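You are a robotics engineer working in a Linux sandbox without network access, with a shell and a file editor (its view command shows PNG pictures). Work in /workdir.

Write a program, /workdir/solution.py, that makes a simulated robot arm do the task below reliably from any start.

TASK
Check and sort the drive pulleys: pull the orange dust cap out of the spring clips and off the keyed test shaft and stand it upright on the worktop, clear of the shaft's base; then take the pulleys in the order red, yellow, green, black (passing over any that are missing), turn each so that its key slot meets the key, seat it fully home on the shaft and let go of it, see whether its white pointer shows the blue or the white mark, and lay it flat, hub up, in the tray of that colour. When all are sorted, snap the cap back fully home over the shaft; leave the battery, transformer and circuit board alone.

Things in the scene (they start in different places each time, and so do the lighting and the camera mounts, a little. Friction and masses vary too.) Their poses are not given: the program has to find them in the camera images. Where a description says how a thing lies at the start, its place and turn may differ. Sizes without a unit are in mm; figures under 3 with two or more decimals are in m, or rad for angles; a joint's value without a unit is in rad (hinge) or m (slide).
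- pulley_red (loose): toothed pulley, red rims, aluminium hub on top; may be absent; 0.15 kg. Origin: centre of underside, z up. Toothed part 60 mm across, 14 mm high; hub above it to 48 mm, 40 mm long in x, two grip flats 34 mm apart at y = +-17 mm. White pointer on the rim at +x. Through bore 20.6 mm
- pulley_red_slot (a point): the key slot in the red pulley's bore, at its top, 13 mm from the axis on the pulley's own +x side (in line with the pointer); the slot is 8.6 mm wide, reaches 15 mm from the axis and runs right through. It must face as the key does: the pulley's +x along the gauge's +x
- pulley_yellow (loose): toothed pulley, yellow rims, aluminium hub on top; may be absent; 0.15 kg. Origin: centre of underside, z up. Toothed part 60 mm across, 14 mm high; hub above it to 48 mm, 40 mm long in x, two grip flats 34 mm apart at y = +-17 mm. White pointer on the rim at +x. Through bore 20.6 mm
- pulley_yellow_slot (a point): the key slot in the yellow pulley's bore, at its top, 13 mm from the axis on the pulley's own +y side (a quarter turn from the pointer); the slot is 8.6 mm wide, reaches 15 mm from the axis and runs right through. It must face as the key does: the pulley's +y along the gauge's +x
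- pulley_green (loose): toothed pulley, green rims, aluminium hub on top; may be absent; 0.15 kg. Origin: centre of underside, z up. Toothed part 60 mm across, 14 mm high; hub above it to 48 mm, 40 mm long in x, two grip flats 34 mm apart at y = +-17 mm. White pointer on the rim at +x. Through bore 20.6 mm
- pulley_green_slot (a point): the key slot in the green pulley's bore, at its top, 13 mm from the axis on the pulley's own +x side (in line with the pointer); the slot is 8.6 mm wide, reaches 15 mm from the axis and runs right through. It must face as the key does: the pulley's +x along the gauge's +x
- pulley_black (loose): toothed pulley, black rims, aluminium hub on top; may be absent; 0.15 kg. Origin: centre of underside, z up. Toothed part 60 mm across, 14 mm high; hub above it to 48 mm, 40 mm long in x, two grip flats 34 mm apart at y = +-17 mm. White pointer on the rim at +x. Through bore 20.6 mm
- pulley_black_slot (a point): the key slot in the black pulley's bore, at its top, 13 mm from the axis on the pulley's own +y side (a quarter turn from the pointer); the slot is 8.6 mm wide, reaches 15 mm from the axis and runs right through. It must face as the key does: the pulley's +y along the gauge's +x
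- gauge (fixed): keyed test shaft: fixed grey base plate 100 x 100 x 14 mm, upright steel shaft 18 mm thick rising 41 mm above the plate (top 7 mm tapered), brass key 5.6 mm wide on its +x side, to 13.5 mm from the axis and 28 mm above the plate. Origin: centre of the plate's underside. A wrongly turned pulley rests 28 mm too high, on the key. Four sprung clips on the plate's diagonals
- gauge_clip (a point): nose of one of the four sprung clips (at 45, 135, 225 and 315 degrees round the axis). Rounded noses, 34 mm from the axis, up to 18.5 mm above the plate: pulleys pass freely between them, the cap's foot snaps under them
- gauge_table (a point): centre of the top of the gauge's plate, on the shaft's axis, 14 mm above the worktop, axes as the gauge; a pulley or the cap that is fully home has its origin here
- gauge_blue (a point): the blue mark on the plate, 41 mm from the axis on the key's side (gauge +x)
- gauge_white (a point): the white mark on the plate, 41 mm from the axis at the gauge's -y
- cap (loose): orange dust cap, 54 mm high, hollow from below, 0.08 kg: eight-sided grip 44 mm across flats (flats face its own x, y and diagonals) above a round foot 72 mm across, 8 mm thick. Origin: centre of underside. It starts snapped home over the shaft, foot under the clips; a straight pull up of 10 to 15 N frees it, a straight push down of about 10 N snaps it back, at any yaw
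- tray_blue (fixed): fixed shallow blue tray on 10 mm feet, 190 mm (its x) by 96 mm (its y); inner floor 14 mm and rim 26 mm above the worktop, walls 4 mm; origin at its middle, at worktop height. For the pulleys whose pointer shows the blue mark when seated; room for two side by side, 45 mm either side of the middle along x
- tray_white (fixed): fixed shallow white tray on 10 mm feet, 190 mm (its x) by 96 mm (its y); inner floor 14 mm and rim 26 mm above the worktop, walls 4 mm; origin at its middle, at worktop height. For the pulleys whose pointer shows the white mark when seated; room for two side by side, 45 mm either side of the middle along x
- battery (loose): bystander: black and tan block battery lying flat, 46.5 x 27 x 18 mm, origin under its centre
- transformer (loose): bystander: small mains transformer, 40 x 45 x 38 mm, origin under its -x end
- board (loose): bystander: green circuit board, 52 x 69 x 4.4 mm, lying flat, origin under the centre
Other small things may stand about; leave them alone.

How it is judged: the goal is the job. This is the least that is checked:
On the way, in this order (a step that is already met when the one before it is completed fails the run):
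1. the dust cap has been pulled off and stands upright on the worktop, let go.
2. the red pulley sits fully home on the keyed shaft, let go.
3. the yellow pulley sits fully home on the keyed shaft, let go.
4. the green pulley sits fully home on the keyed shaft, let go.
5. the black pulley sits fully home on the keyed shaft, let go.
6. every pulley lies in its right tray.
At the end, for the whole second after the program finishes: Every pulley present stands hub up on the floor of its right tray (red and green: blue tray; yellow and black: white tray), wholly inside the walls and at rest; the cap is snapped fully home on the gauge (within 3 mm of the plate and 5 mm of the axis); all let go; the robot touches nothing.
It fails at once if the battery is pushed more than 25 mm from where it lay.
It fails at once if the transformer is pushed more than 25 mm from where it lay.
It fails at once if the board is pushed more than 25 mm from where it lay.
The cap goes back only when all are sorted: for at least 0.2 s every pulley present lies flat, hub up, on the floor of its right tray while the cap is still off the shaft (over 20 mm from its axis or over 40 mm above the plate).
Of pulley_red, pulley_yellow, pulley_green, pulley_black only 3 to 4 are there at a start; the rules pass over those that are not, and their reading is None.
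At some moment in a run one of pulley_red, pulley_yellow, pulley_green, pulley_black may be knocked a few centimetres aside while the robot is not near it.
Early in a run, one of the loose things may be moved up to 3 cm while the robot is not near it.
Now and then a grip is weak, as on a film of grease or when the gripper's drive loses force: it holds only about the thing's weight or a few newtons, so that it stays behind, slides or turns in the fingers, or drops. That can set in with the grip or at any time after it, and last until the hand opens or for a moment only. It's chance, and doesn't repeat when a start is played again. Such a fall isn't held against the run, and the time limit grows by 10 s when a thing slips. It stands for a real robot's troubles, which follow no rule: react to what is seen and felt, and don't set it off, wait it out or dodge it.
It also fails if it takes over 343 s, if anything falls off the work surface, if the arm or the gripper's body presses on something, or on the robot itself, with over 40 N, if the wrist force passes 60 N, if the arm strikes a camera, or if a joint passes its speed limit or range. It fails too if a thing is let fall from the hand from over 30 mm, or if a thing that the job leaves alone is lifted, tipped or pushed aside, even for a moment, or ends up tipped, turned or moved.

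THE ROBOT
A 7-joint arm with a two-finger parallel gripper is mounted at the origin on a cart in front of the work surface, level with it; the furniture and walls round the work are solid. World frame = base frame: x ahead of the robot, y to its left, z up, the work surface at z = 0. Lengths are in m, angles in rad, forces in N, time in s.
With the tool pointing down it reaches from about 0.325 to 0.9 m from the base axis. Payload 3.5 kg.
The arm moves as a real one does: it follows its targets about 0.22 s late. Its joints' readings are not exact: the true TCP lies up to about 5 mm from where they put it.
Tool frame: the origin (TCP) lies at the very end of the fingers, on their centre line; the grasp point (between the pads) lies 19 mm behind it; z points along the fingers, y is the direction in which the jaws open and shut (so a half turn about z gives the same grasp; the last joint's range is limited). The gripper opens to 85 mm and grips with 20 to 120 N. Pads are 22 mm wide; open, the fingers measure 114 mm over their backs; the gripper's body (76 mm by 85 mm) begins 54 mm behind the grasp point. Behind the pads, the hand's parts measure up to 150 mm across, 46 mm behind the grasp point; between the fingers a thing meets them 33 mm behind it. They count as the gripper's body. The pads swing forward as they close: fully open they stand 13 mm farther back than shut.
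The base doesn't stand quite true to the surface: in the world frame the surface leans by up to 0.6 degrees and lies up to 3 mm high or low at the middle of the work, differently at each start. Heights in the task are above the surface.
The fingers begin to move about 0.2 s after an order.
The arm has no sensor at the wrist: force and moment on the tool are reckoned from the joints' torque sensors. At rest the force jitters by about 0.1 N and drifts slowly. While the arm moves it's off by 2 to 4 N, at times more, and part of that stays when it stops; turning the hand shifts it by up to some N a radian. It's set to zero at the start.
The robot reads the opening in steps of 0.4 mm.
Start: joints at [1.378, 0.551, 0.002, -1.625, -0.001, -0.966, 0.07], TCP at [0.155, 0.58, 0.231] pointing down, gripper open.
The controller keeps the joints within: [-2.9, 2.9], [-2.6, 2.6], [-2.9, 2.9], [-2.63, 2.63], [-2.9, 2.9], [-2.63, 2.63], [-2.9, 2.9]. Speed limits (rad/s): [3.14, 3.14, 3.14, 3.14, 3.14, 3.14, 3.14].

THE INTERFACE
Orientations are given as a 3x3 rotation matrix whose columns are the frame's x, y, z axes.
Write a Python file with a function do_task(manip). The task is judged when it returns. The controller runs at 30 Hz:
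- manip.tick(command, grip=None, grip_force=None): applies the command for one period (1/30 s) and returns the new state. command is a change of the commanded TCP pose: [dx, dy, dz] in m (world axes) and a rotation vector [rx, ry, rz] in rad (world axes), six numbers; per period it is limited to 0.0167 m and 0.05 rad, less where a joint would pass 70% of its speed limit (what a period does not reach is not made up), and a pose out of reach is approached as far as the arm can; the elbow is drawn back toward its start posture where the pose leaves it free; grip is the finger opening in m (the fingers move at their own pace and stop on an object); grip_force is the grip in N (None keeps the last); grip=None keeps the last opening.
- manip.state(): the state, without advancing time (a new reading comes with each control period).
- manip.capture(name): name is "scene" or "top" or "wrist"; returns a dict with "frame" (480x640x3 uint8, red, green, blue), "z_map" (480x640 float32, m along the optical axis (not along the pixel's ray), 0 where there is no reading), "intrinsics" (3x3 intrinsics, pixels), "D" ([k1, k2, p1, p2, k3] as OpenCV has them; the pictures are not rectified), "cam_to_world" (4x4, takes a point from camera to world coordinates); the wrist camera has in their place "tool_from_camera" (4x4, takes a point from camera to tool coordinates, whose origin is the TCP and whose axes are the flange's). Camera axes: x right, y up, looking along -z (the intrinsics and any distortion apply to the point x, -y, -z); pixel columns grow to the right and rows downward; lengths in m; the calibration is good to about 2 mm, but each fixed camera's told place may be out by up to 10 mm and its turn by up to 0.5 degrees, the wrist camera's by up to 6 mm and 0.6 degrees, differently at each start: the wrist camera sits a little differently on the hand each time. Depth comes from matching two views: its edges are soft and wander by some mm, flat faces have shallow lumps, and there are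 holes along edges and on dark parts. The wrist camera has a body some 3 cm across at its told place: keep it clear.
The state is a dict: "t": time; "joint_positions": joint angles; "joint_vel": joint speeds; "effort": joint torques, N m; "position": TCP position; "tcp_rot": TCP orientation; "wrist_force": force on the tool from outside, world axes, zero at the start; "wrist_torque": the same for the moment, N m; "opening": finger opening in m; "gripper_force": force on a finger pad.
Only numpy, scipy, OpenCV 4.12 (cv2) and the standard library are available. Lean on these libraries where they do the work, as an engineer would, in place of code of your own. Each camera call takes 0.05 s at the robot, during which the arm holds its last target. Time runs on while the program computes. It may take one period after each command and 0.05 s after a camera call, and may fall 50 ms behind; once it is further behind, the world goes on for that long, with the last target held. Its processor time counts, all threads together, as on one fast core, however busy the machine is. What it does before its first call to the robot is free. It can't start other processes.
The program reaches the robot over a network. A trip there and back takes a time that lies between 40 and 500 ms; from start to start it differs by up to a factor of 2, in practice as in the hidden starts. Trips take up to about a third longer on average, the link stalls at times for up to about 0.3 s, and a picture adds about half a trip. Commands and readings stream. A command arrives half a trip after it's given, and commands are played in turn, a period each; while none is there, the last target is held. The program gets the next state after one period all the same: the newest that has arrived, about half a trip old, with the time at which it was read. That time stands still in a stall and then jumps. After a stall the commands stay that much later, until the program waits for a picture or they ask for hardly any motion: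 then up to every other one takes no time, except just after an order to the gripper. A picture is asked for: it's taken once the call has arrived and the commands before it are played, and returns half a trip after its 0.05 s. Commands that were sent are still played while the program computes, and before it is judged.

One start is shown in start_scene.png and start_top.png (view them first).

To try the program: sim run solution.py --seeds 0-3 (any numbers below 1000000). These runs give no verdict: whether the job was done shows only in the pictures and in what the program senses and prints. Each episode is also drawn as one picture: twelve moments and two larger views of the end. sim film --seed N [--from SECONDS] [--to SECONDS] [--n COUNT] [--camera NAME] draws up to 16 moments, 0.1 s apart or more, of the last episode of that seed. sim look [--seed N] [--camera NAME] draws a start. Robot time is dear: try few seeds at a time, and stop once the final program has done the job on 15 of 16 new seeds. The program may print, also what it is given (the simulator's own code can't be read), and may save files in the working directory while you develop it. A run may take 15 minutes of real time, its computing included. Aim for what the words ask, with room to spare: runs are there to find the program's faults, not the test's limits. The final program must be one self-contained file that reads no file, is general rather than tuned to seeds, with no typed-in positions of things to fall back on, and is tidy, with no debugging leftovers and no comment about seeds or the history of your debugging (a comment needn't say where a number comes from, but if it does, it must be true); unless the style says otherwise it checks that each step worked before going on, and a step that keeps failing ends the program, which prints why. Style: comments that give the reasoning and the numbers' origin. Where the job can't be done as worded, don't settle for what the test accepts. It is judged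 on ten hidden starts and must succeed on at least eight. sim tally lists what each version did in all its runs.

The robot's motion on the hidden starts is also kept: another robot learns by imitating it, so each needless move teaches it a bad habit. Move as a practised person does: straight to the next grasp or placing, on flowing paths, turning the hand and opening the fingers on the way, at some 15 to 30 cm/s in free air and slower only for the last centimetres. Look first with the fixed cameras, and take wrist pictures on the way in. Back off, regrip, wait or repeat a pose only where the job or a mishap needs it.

View /workdir/start_scene.png

View /workdir/start_top.png

```bash
cd /workdir; ls -la; sim --help; sim run --help; sim look --help; sim film --help; nproc; python3 -V; python3 -c "import matplotlib, PIL"
```

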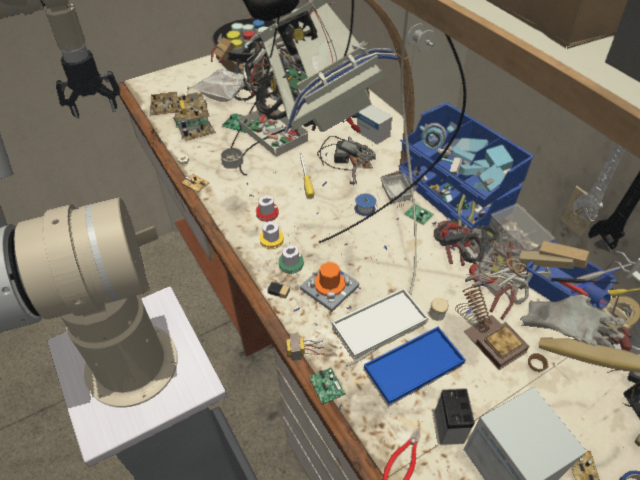

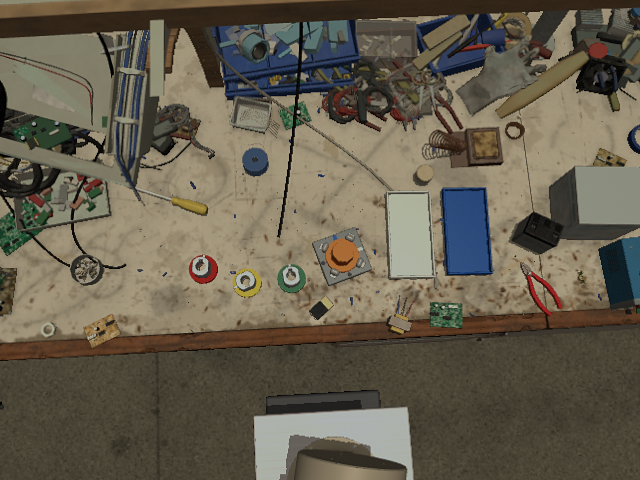

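```text
total 944
drwxr-xr-x  3 agent agent   4096 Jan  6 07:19 .
drwxr-xr-x 23 root  root    4096 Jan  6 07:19 ..
drwxr-xr-x  2 agent agent   4096 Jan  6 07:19 pics
-rw-r--r--  1 agent agent 481833 Jan  1  1970 start_scene.png
-rw-r--r--  1 agent agent 467373 Jan  1  1970 start_top.png
usage: sim [-h] {run,look,film,tally} ...

positional arguments:
  {run,look,film,tally}

options:
  -h, --help            show this help message and exit
usage: sim run [-h] [--seeds SEEDS] [--film] program

positional arguments:
  program

options:
  -h, --help     show this help message and exit
  --seeds SEEDS
  --film
usage: sim look [-h] [--seed SEED] [--camera CAMERA]

options:
  -h, --help       show this help message and exit
  --seed SEED
  --camera CAMERA
usage: sim film [-h] [--seed SEED] [--from START] [--to STOP] [--n N]
                [--camera CAMERA]

options:
  -h, --help       show this help message and exit
  --seed SEED
  --from START
  --to STOP
  --n N
  --camera CAMERA
4
Python 3.13.15
Traceback (most recent call last):
  File "<string>", line 1, in <module>
    import matplotlib, PIL
ModuleNotFoundError: No module named 'matplotlib'
```

```bash
cd /workdir; for s in 1 2 3; do sim look --seed $s --camera top; done; sim look --seed 1 --camera wrist; ls pics; sim tally
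```

```bash
cd /workdir; mkdir -p data; cat > grab.py <<'E'
import numpy as np, pickle, time, os
def do_task(manip):
    d={'state':manip.state()}
    for n in ['top','scene','wrist']:
        d[n]=manip.capture(n)
        print(n, manip.state()['t'])
    d['top2']=manip.capture('top')
    for i in range(10):
        s=manip.tick([0]*6); print(round(s['t'],3),end=' ')
    k=int(abs(d['top']['cam_to_world'][0,3])*1e7)
    pickle.dump(d,open(f'data/g_{time.time():.0f}_{k}.pkl','wb'))
    np.set_printoptions(precision=4,suppress=True)
    print(d['state'])
    for n in ['top','scene','wrist']:
        print({k:v for k,v in d[n].items() if k not in('frame','z_map')})
E
time sim run grab.py --seeds 0-1; ls data pics
```

```text
picture: /workdir/pics/look_1.png
picture: /workdir/pics/look_2.png
picture: /workdir/pics/look_3.png
picture: /workdir/pics/look_4.png
look_1.png
look_2.png
look_3.png
look_4.png
no runs yet
```

```text
seed 0: ran (2.78 s)
  peaks (forces smoothed over 0.04 s; joint_speed as a share of its limit): {'wrist_N': 0.23, 'joint_speed': 0.0}
  printed:
    top 0.1833
    scene 0.45
    wrist 0.725
    1.033 1.067 1.092 1.133 1.167 1.2 1.233 1.267 1.292 1.325 {'t': 0.0, 'joint_positions': array([ 1.3778,  0.5603,  0.0033, -1.6246,  0.0001, -0.9655,  0.0703]), 'joint_vel': array([-0.0034, -0.0009, -0.0026,  0.0009, -0.0006,  0.0013,  0.0002]), 'effort': array([ -0.2369, -67.2682,  -5.811 ,  18.8182,  -1.2273,  -0.0927,
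             0.0101]), 'position': array([0.1534, 0.5791, 0.2258]), 'tcp_rot': array([[ 0.2573,  0.9663, -0.0035],
           [ 0.9663, -0.2573, -0.0083],
           [-0.0089, -0.0012, -1.    ]]), 'wrist_force': array([0., 0., 0.]), 'wrist_torque': array([-0.0023, -0.0015, -0.0034]), 'gripper_force': 0.0, 'opening': 0.085376}
    {'intrinsics': array([[638.7154,   0.    , 311.4038],
           [  0.    , 638.7154, 238.6701],
           [  0.    ,   0.    ,   1.    ]]), 'D': array([-0.0321,  0.    ,  0.    ,  0.    ,  0.    ]), 'cam_to_world': array([[-0.007 ,  0.9771, -0.2127,  0.2213],
           [-1.    , -0.0079, -0.0032,  0.0497],
           [-0.0048,  0.2127,  0.9771,  1.3489],
           [ 0.    ,  0.    ,  0.    ,  1.    ]])}
    {'intrinsics': array([[537.115 ,   0.    , 318.5698],
           [  0.    , 537.115 , 245.8746],
           [  0.    ,   0.    ,   1.    ]]), 'D': array([-0.0939,  0.    ,  0.    ,  0.    ,  0.    ]), 'cam_to_world': array([[ 0.8558,  0.3962, -0.3327,  0.0439],
           [-0.5166,  0.618 , -0.5927, -0.734 ],
           [-0.0292,  0.6791,  0.7335,  1.0064],
           [ 0.    ,  0.    ,  0.    ,  1.    ]])}
    {'intrinsics': array([[423.0986,   0.    , 314.0822],
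           [  0.    , 423.0986, 243.8097],
           [  0.    ,   0.    ,   1.    ]]), 'D': array([-0.0941,  0.    ,  0.    ,  0.    ,  0.    ]), 'tool_from_camera': array([[ 0.0001,  0.9477,  0.3191,  0.0818],
           [ 1.    ,  0.0001, -0.0006,  0.0236],
           [-0.0006,  0.3191, -0.9477, -0.1432],
           [ 0.    ,  0.    ,  0.    ,  1.    ]])}
seed 1: ran (2.78 s)
  peaks (forces smoothed over 0.04 s; joint_speed as a share of its limit): {'wrist_N': 0.2, 'joint_speed': 0.0}
  printed:
    top 0.1833
    scene 0.4667
    wrist 0.7333
    1.025 1.067 1.1 1.133 1.158 1.192 1.233 1.258 1.292 1.333 {'t': 0.0, 'joint_positions': array([ 1.378 ,  0.5603,  0.0033, -1.6246,  0.0001, -0.9655,  0.0703]), 'joint_vel': array([-0.0035, -0.0006, -0.0013,  0.0017, -0.0005,  0.    , -0.    ]), 'effort': array([ -0.9077, -66.7748,  -5.8929,  18.943 ,  -1.2505,  -0.0585,
             0.0099]), 'position': array([0.1533, 0.5791, 0.2258]), 'tcp_rot': array([[ 0.2571,  0.9664, -0.0035],
           [ 0.9663, -0.2571, -0.0083],
           [-0.0089, -0.0013, -1.    ]]), 'wrist_force': array([0., 0., 0.]), 'wrist_torque': array([ 0.0033, -0.0076,  0.0023]), 'gripper_force': 0.0, 'opening': 0.085376}
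    {'intrinsics': array([[638.7154,   0.    , 311.4038],
           [  0.    , 638.7154, 238.6701],
           [  0.    ,   0.    ,   1.    ]]), 'D': array([-0.0321,  0.    ,  0.    ,  0.    ,  0.    ]), 'cam_to_world': array([[-0.0188,  0.9833, -0.1812,  0.227 ],
           [-0.9998, -0.0183,  0.0046,  0.0488],
           [ 0.0012,  0.1812,  0.9834,  1.3405],
           [ 0.    ,  0.    ,  0.    ,  1.    ]])}
    {'intrinsics': array([[537.115 ,   0.    , 318.5698],
           [  0.    , 537.115 , 245.8746],
           [  0.    ,   0.    ,   1.    ]]), 'D': array([-0.0939,  0.    ,  0.    ,  0.    ,  0.    ]), 'cam_to_world': array([[ 0.8593,  0.3816, -0.3405,  0.07  ],
           [-0.5113,  0.6288, -0.5858, -0.7083],
           [-0.0094,  0.6775,  0.7355,  1.0105],
           [ 0.    ,  0.    ,  0.    ,  1.    ]])}
    {'intrinsics': array([[423.0986,   0.    , 314.0822],
           [  0.    , 423.0986, 243.8097],
           [  0.    ,   0.    ,   1.    ]]), 'D': array([-0.0941,  0.    ,  0.    ,  0.    ,  0.    ]), 'tool_from_camera': array([[ 0.0001,  0.9477,  0.3191,  0.0818],
           [ 1.    ,  0.0001, -0.0006,  0.0236],
           [-0.0006,  0.3191, -0.9477, -0.1432],
           [ 0.    ,  0.    ,  0.    ,  1.    ]])}
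seed 0 drawn, picture: /workdir/pics/film_2_0.png
seed 1 drawn, picture: /workdir/pics/film_2_1.png
2 run
data:
g_1799220004_2269945.pkl
g_1799220005_2213088.pkl

pics:
film_2_0.png
film_2_1.png
look_1.png
look_2.png
look_3.png
look_4.png

real	0m16.336s
user	0m0.027s
sys	0m0.013s
```

View /workdir/pics/look_1.png

View /workdir/pics/look_2.png

View /workdir/pics/look_3.png

View /workdir/pics/look_4.png

View /workdir/pics/film_2_0.png

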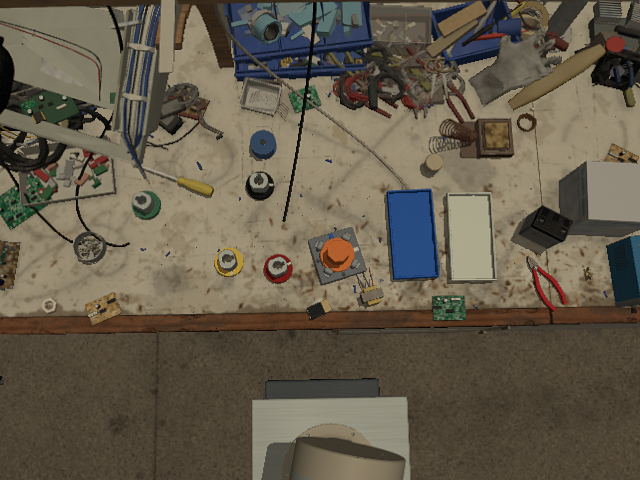

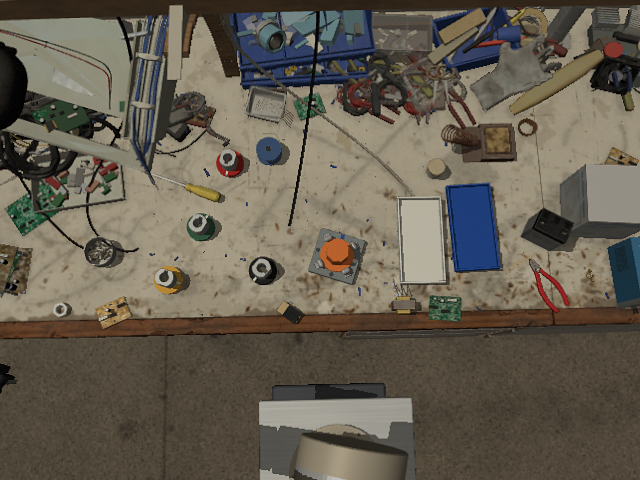

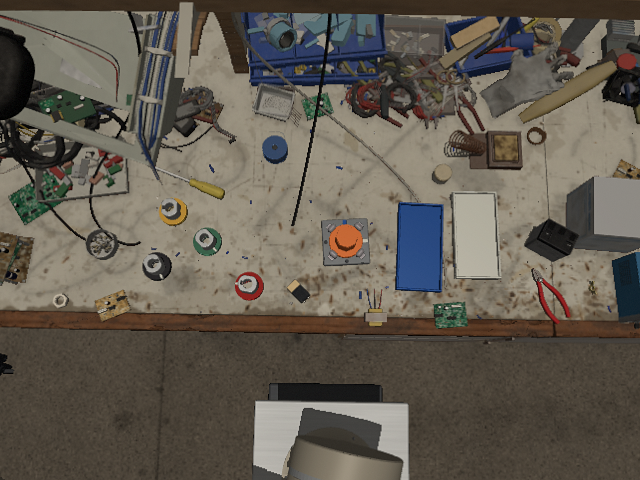

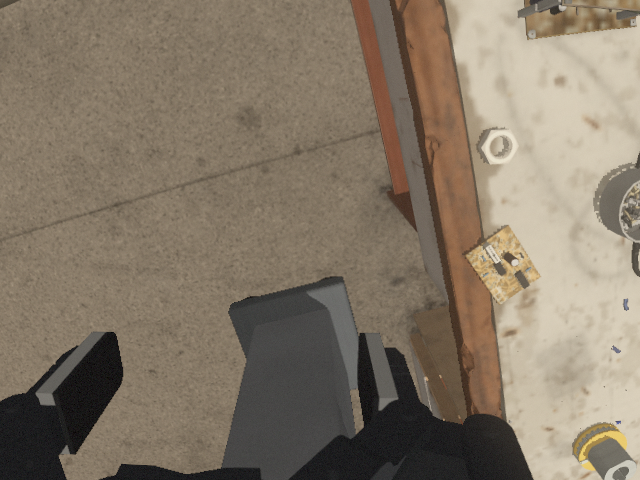

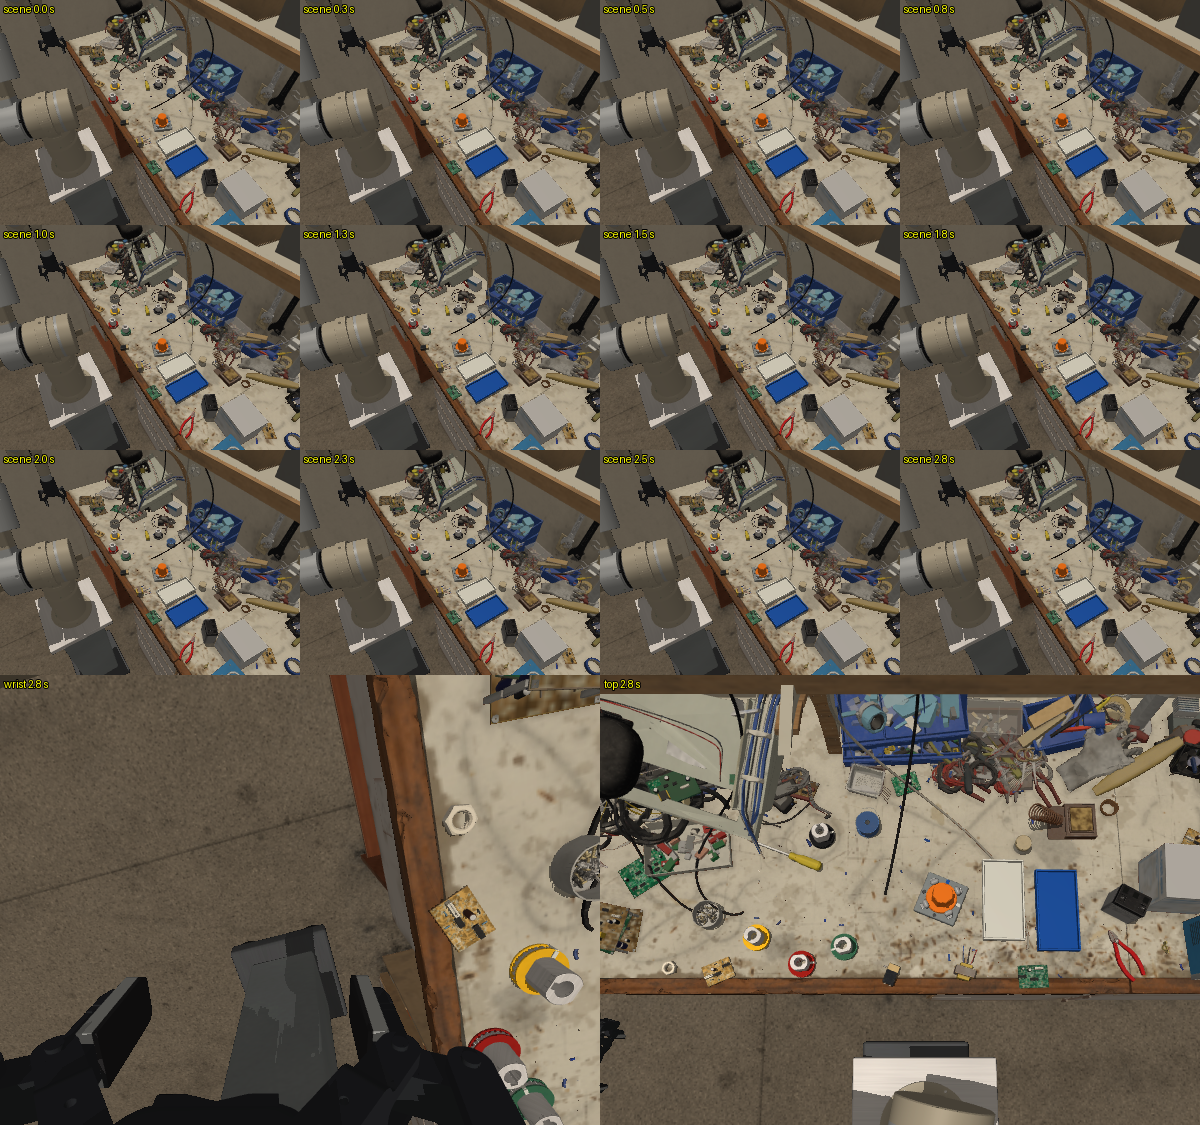

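```bash
cd /workdir; cat > util.py <<'E'
import numpy as np, cv2, pickle, glob
def rays(c):
    u,v=np.meshgrid(np.arange(640.),np.arange(480.))
    p=cv2.undistortPoints(np.stack([u,v],-1).reshape(-1,1,2),c['intrinsics'],c['D']).reshape(480,640,2)
    return np.stack([p[...,0],-p[...,1],-np.ones((480,640))],-1)
def cloud(c,T=None):
    T=c['cam_to_world'] if T is None else T
    return (rays(c)*c['z_map'][...,None])@T[:3,:3].T+T[:3,3]
def proj(c,P,T=None):
    T=c['cam_to_world'] if T is None else T
    q=(P-T[:3,3])@T[:3,:3]
    x=q[...,0]/-q[...,2]; y=-q[...,1]/-q[...,2]
    f=1+c['D'][0]*(x*x+y*y); K=c['intrinsics']
    return np.stack([K[0,0]*x*f+K[0,2],K[1,1]*y*f+K[1,2]],-1)
E
cat > v1.py <<'E'
from util import *
fs=sorted(glob.glob('data/g_*'))
d=pickle.load(open(fs[0],'rb'))
out=[]
for n in ['top','scene']:
    c=d[n];P=cloud(c);z=P[...,2]
    im=cv2.applyColorMap(np.clip((z+.02)/.12*255,0,255).astype(np.uint8),cv2.COLORMAP_TURBO);im[c['z_map']==0]=0
    im2=cv2.applyColorMap(np.clip((z+.02)/.5*255,0,255).astype(np.uint8),cv2.COLORMAP_TURBO);im2[c['z_map']==0]=0
    f=c['frame'][...,::-1].copy()
    for x in np.arange(.3,.91,.1):
        for y in np.arange(-.4,.61,.1):
            u=proj(c,np.array([x,y,0]));cv2.circle(f,tuple(int(a) for a in u),2,(255,0,255) if abs(y)>.01 and abs(x-.5)>.01 else (0,255,255),-1)
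    out.append(np.hstack([f,im,im2]))
cv2.imwrite('a.png',np.vstack(out))
c=d['top'];cv2.imwrite('b.png',cv2.resize(c['frame'][130:330,130:510,::-1],None,fx=4,fy=4,interpolation=cv2.INTER_CUBIC))
E
python3 v1.py
```

View /workdir/a.png

View /workdir/b.png

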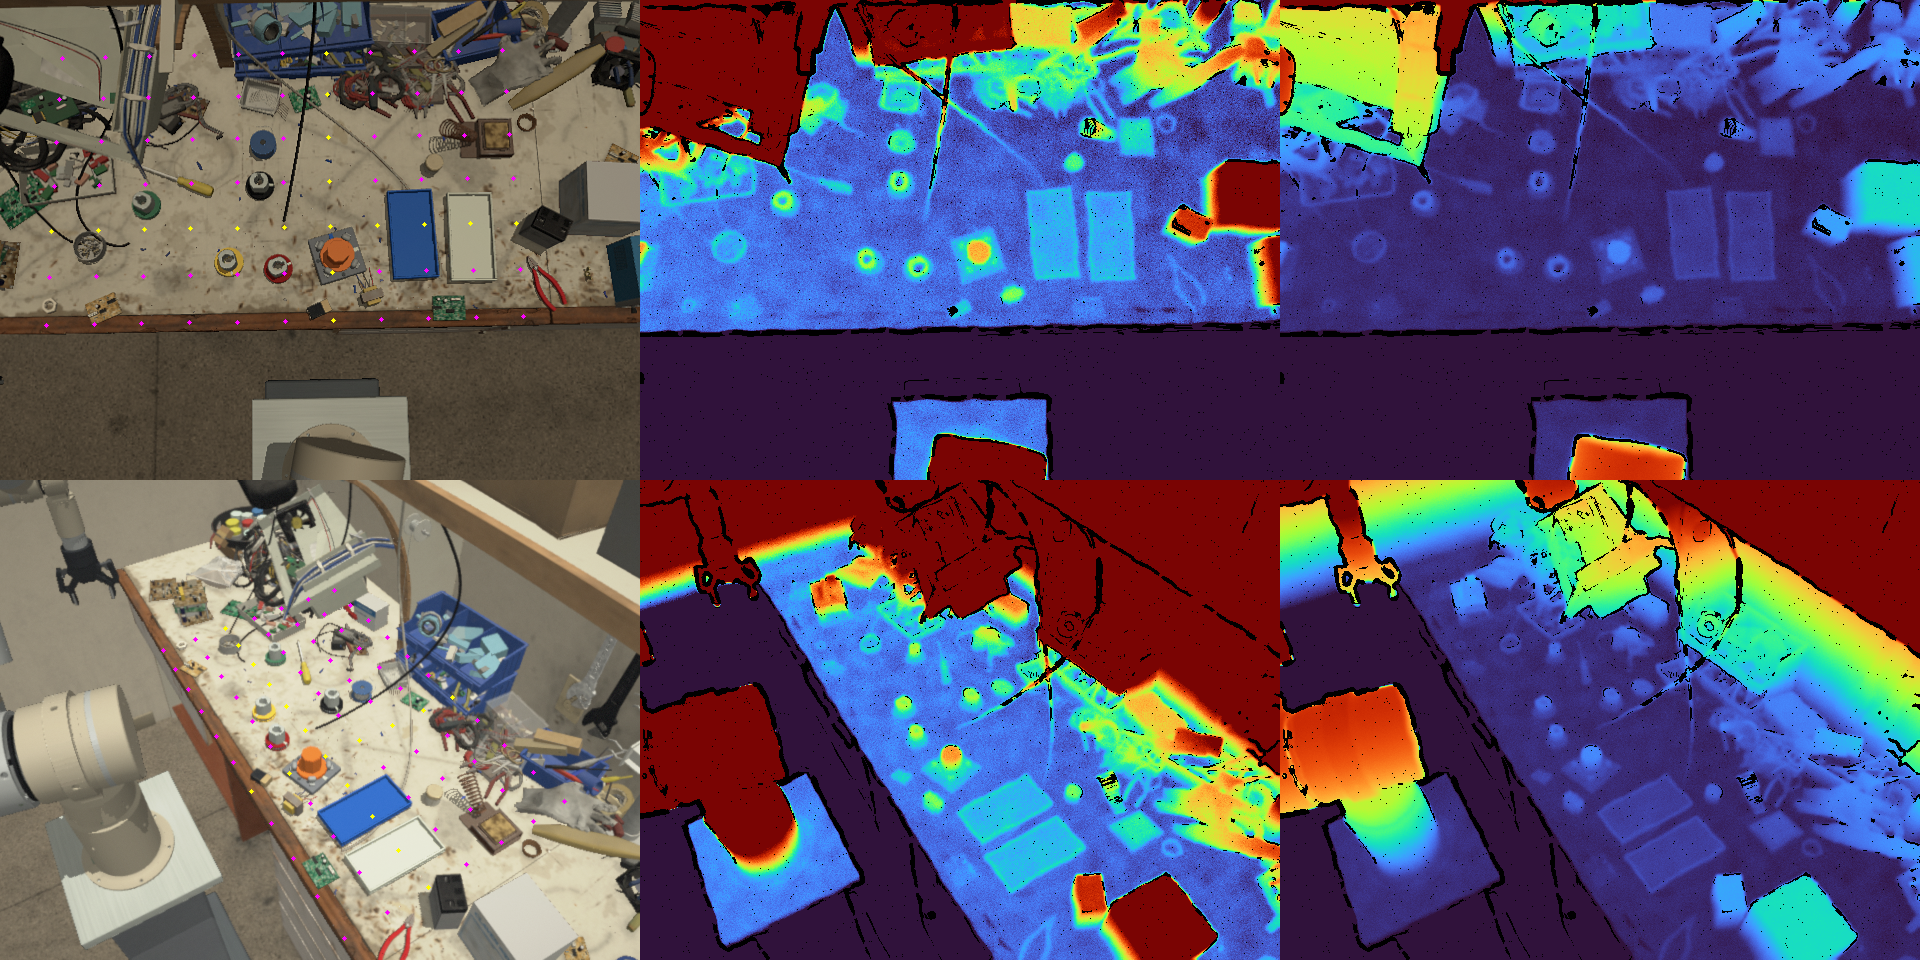

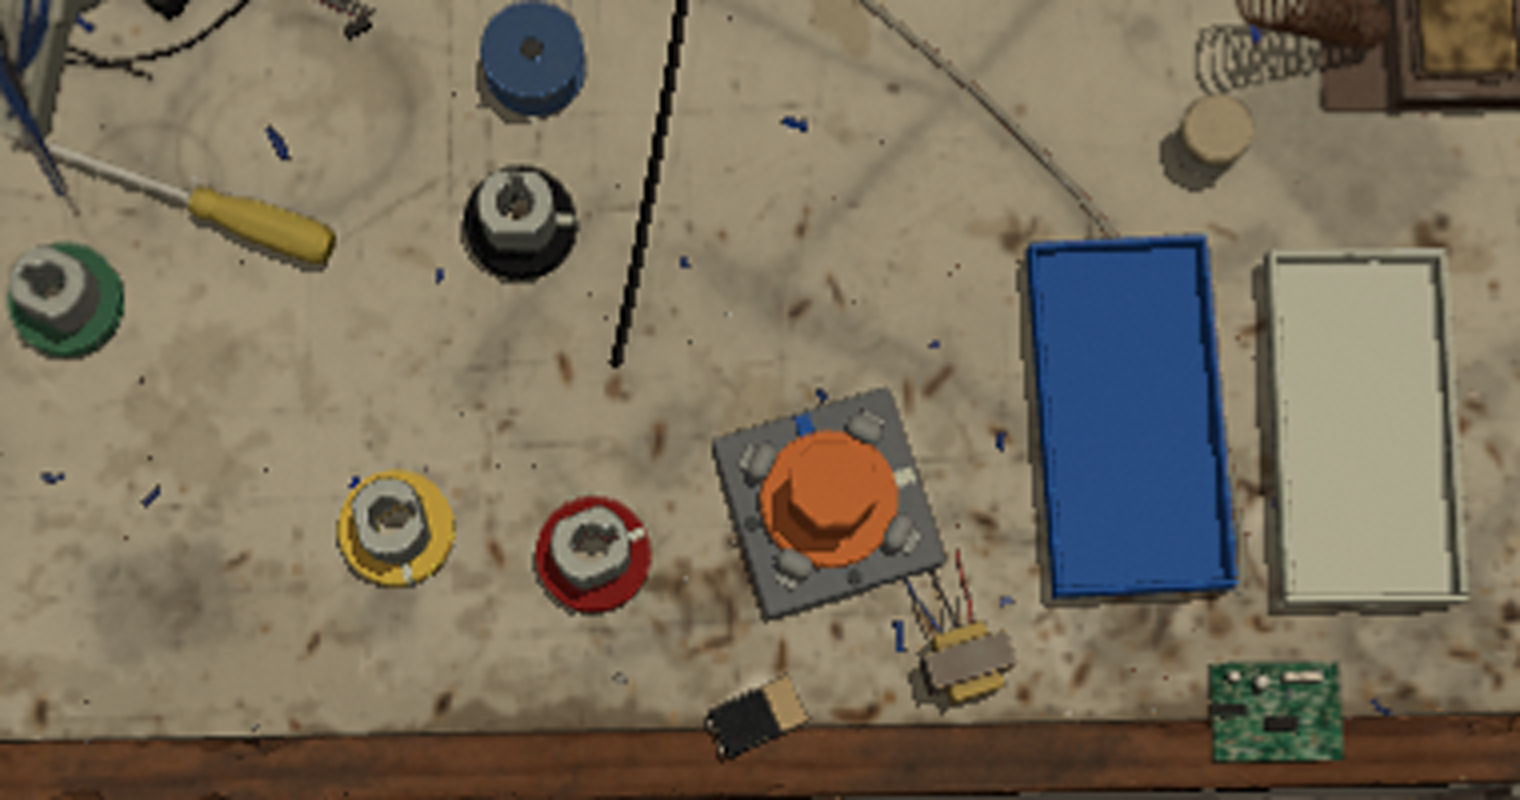

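```bash
cd /workdir; cat > grab.py <<'E'
import numpy as np, pickle
def do_task(manip):
    d={'state':manip.state()}
    for n in ['top','scene','wrist']:
        d[n]=manip.capture(n)
    k=int(abs(d['top']['cam_to_world'][0,3])*1e7)
    pickle.dump(d,open(f'data/g_{k}.pkl','wb'))
    print(k,manip.state()['t'])
E
mv data/g_*_2269945.pkl data/g_2269945.pkl; mv data/g_*_2213088.pkl data/g_2213088.pkl
sim run grab.py --seeds 2-15 | grep -A3 '^seed.*ran' | grep -v -e peaks -e printed | paste - - > map.txt; cat map.txt
cat > v2.py <<'E'
from util import *
import re,os
m={0:'2213088',1:'2269945'}
for l in open('map.txt'):
    r=re.search(r'seed (\d+):.*\)\s+(\d+) ',l)
    if r: m[int(r[1])]=r[2]
for s,k in m.items():
    if os.path.exists(f'data/g_{k}.pkl'): os.rename(f'data/g_{k}.pkl',f'data/s{s:02d}.pkl')
ims=[]
for f in sorted(glob.glob('data/s??.pkl')):
    c=pickle.load(open(f,'rb'))['top']
    im=cv2.resize(c['frame'][120:340,100:520,::-1],None,fx=1.2,fy=1.2,interpolation=cv2.INTER_CUBIC)
    cv2.putText(im,f[5:8],(5,20),0,.6,(0,255,255),2);ims.append(im)
cv2.imwrite('a.png',np.vstack([np.hstack(ims[i:i+4]) for i in range(0,16,4)]))
E
python3 v2.py
```

View /workdir/a.png

```text
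seed 2: ran (2.06 s)	    2032705 0.6917
seed 3: ran (2.34 s)	    2069345 0.9417
seed 4: ran (2.59 s)	    2267571 1.15
seed 5: ran (2.13 s)	    1948444 0.75
seed 6: ran (2.28 s)	    2103711 0.8833
seed 7: ran (2.23 s)	    2099560 0.8417
seed 8: ran (2.23 s)	    1981090 0.8417
seed 9: ran (2.62 s)	    2039000 1.1833
seed 10: ran (2.13 s)	    2168284 0.7583
seed 11: ran (2.11 s)	    1881285 0.7333
seed 12: ran (2.54 s)	    1880856 1.125
seed 13: ran (2.11 s)	    2261284 0.7333
seed 14: ran (2.13 s)	    1875705 0.7417
seed 15: ran (2.46 s)	    1978953 1.0417
```

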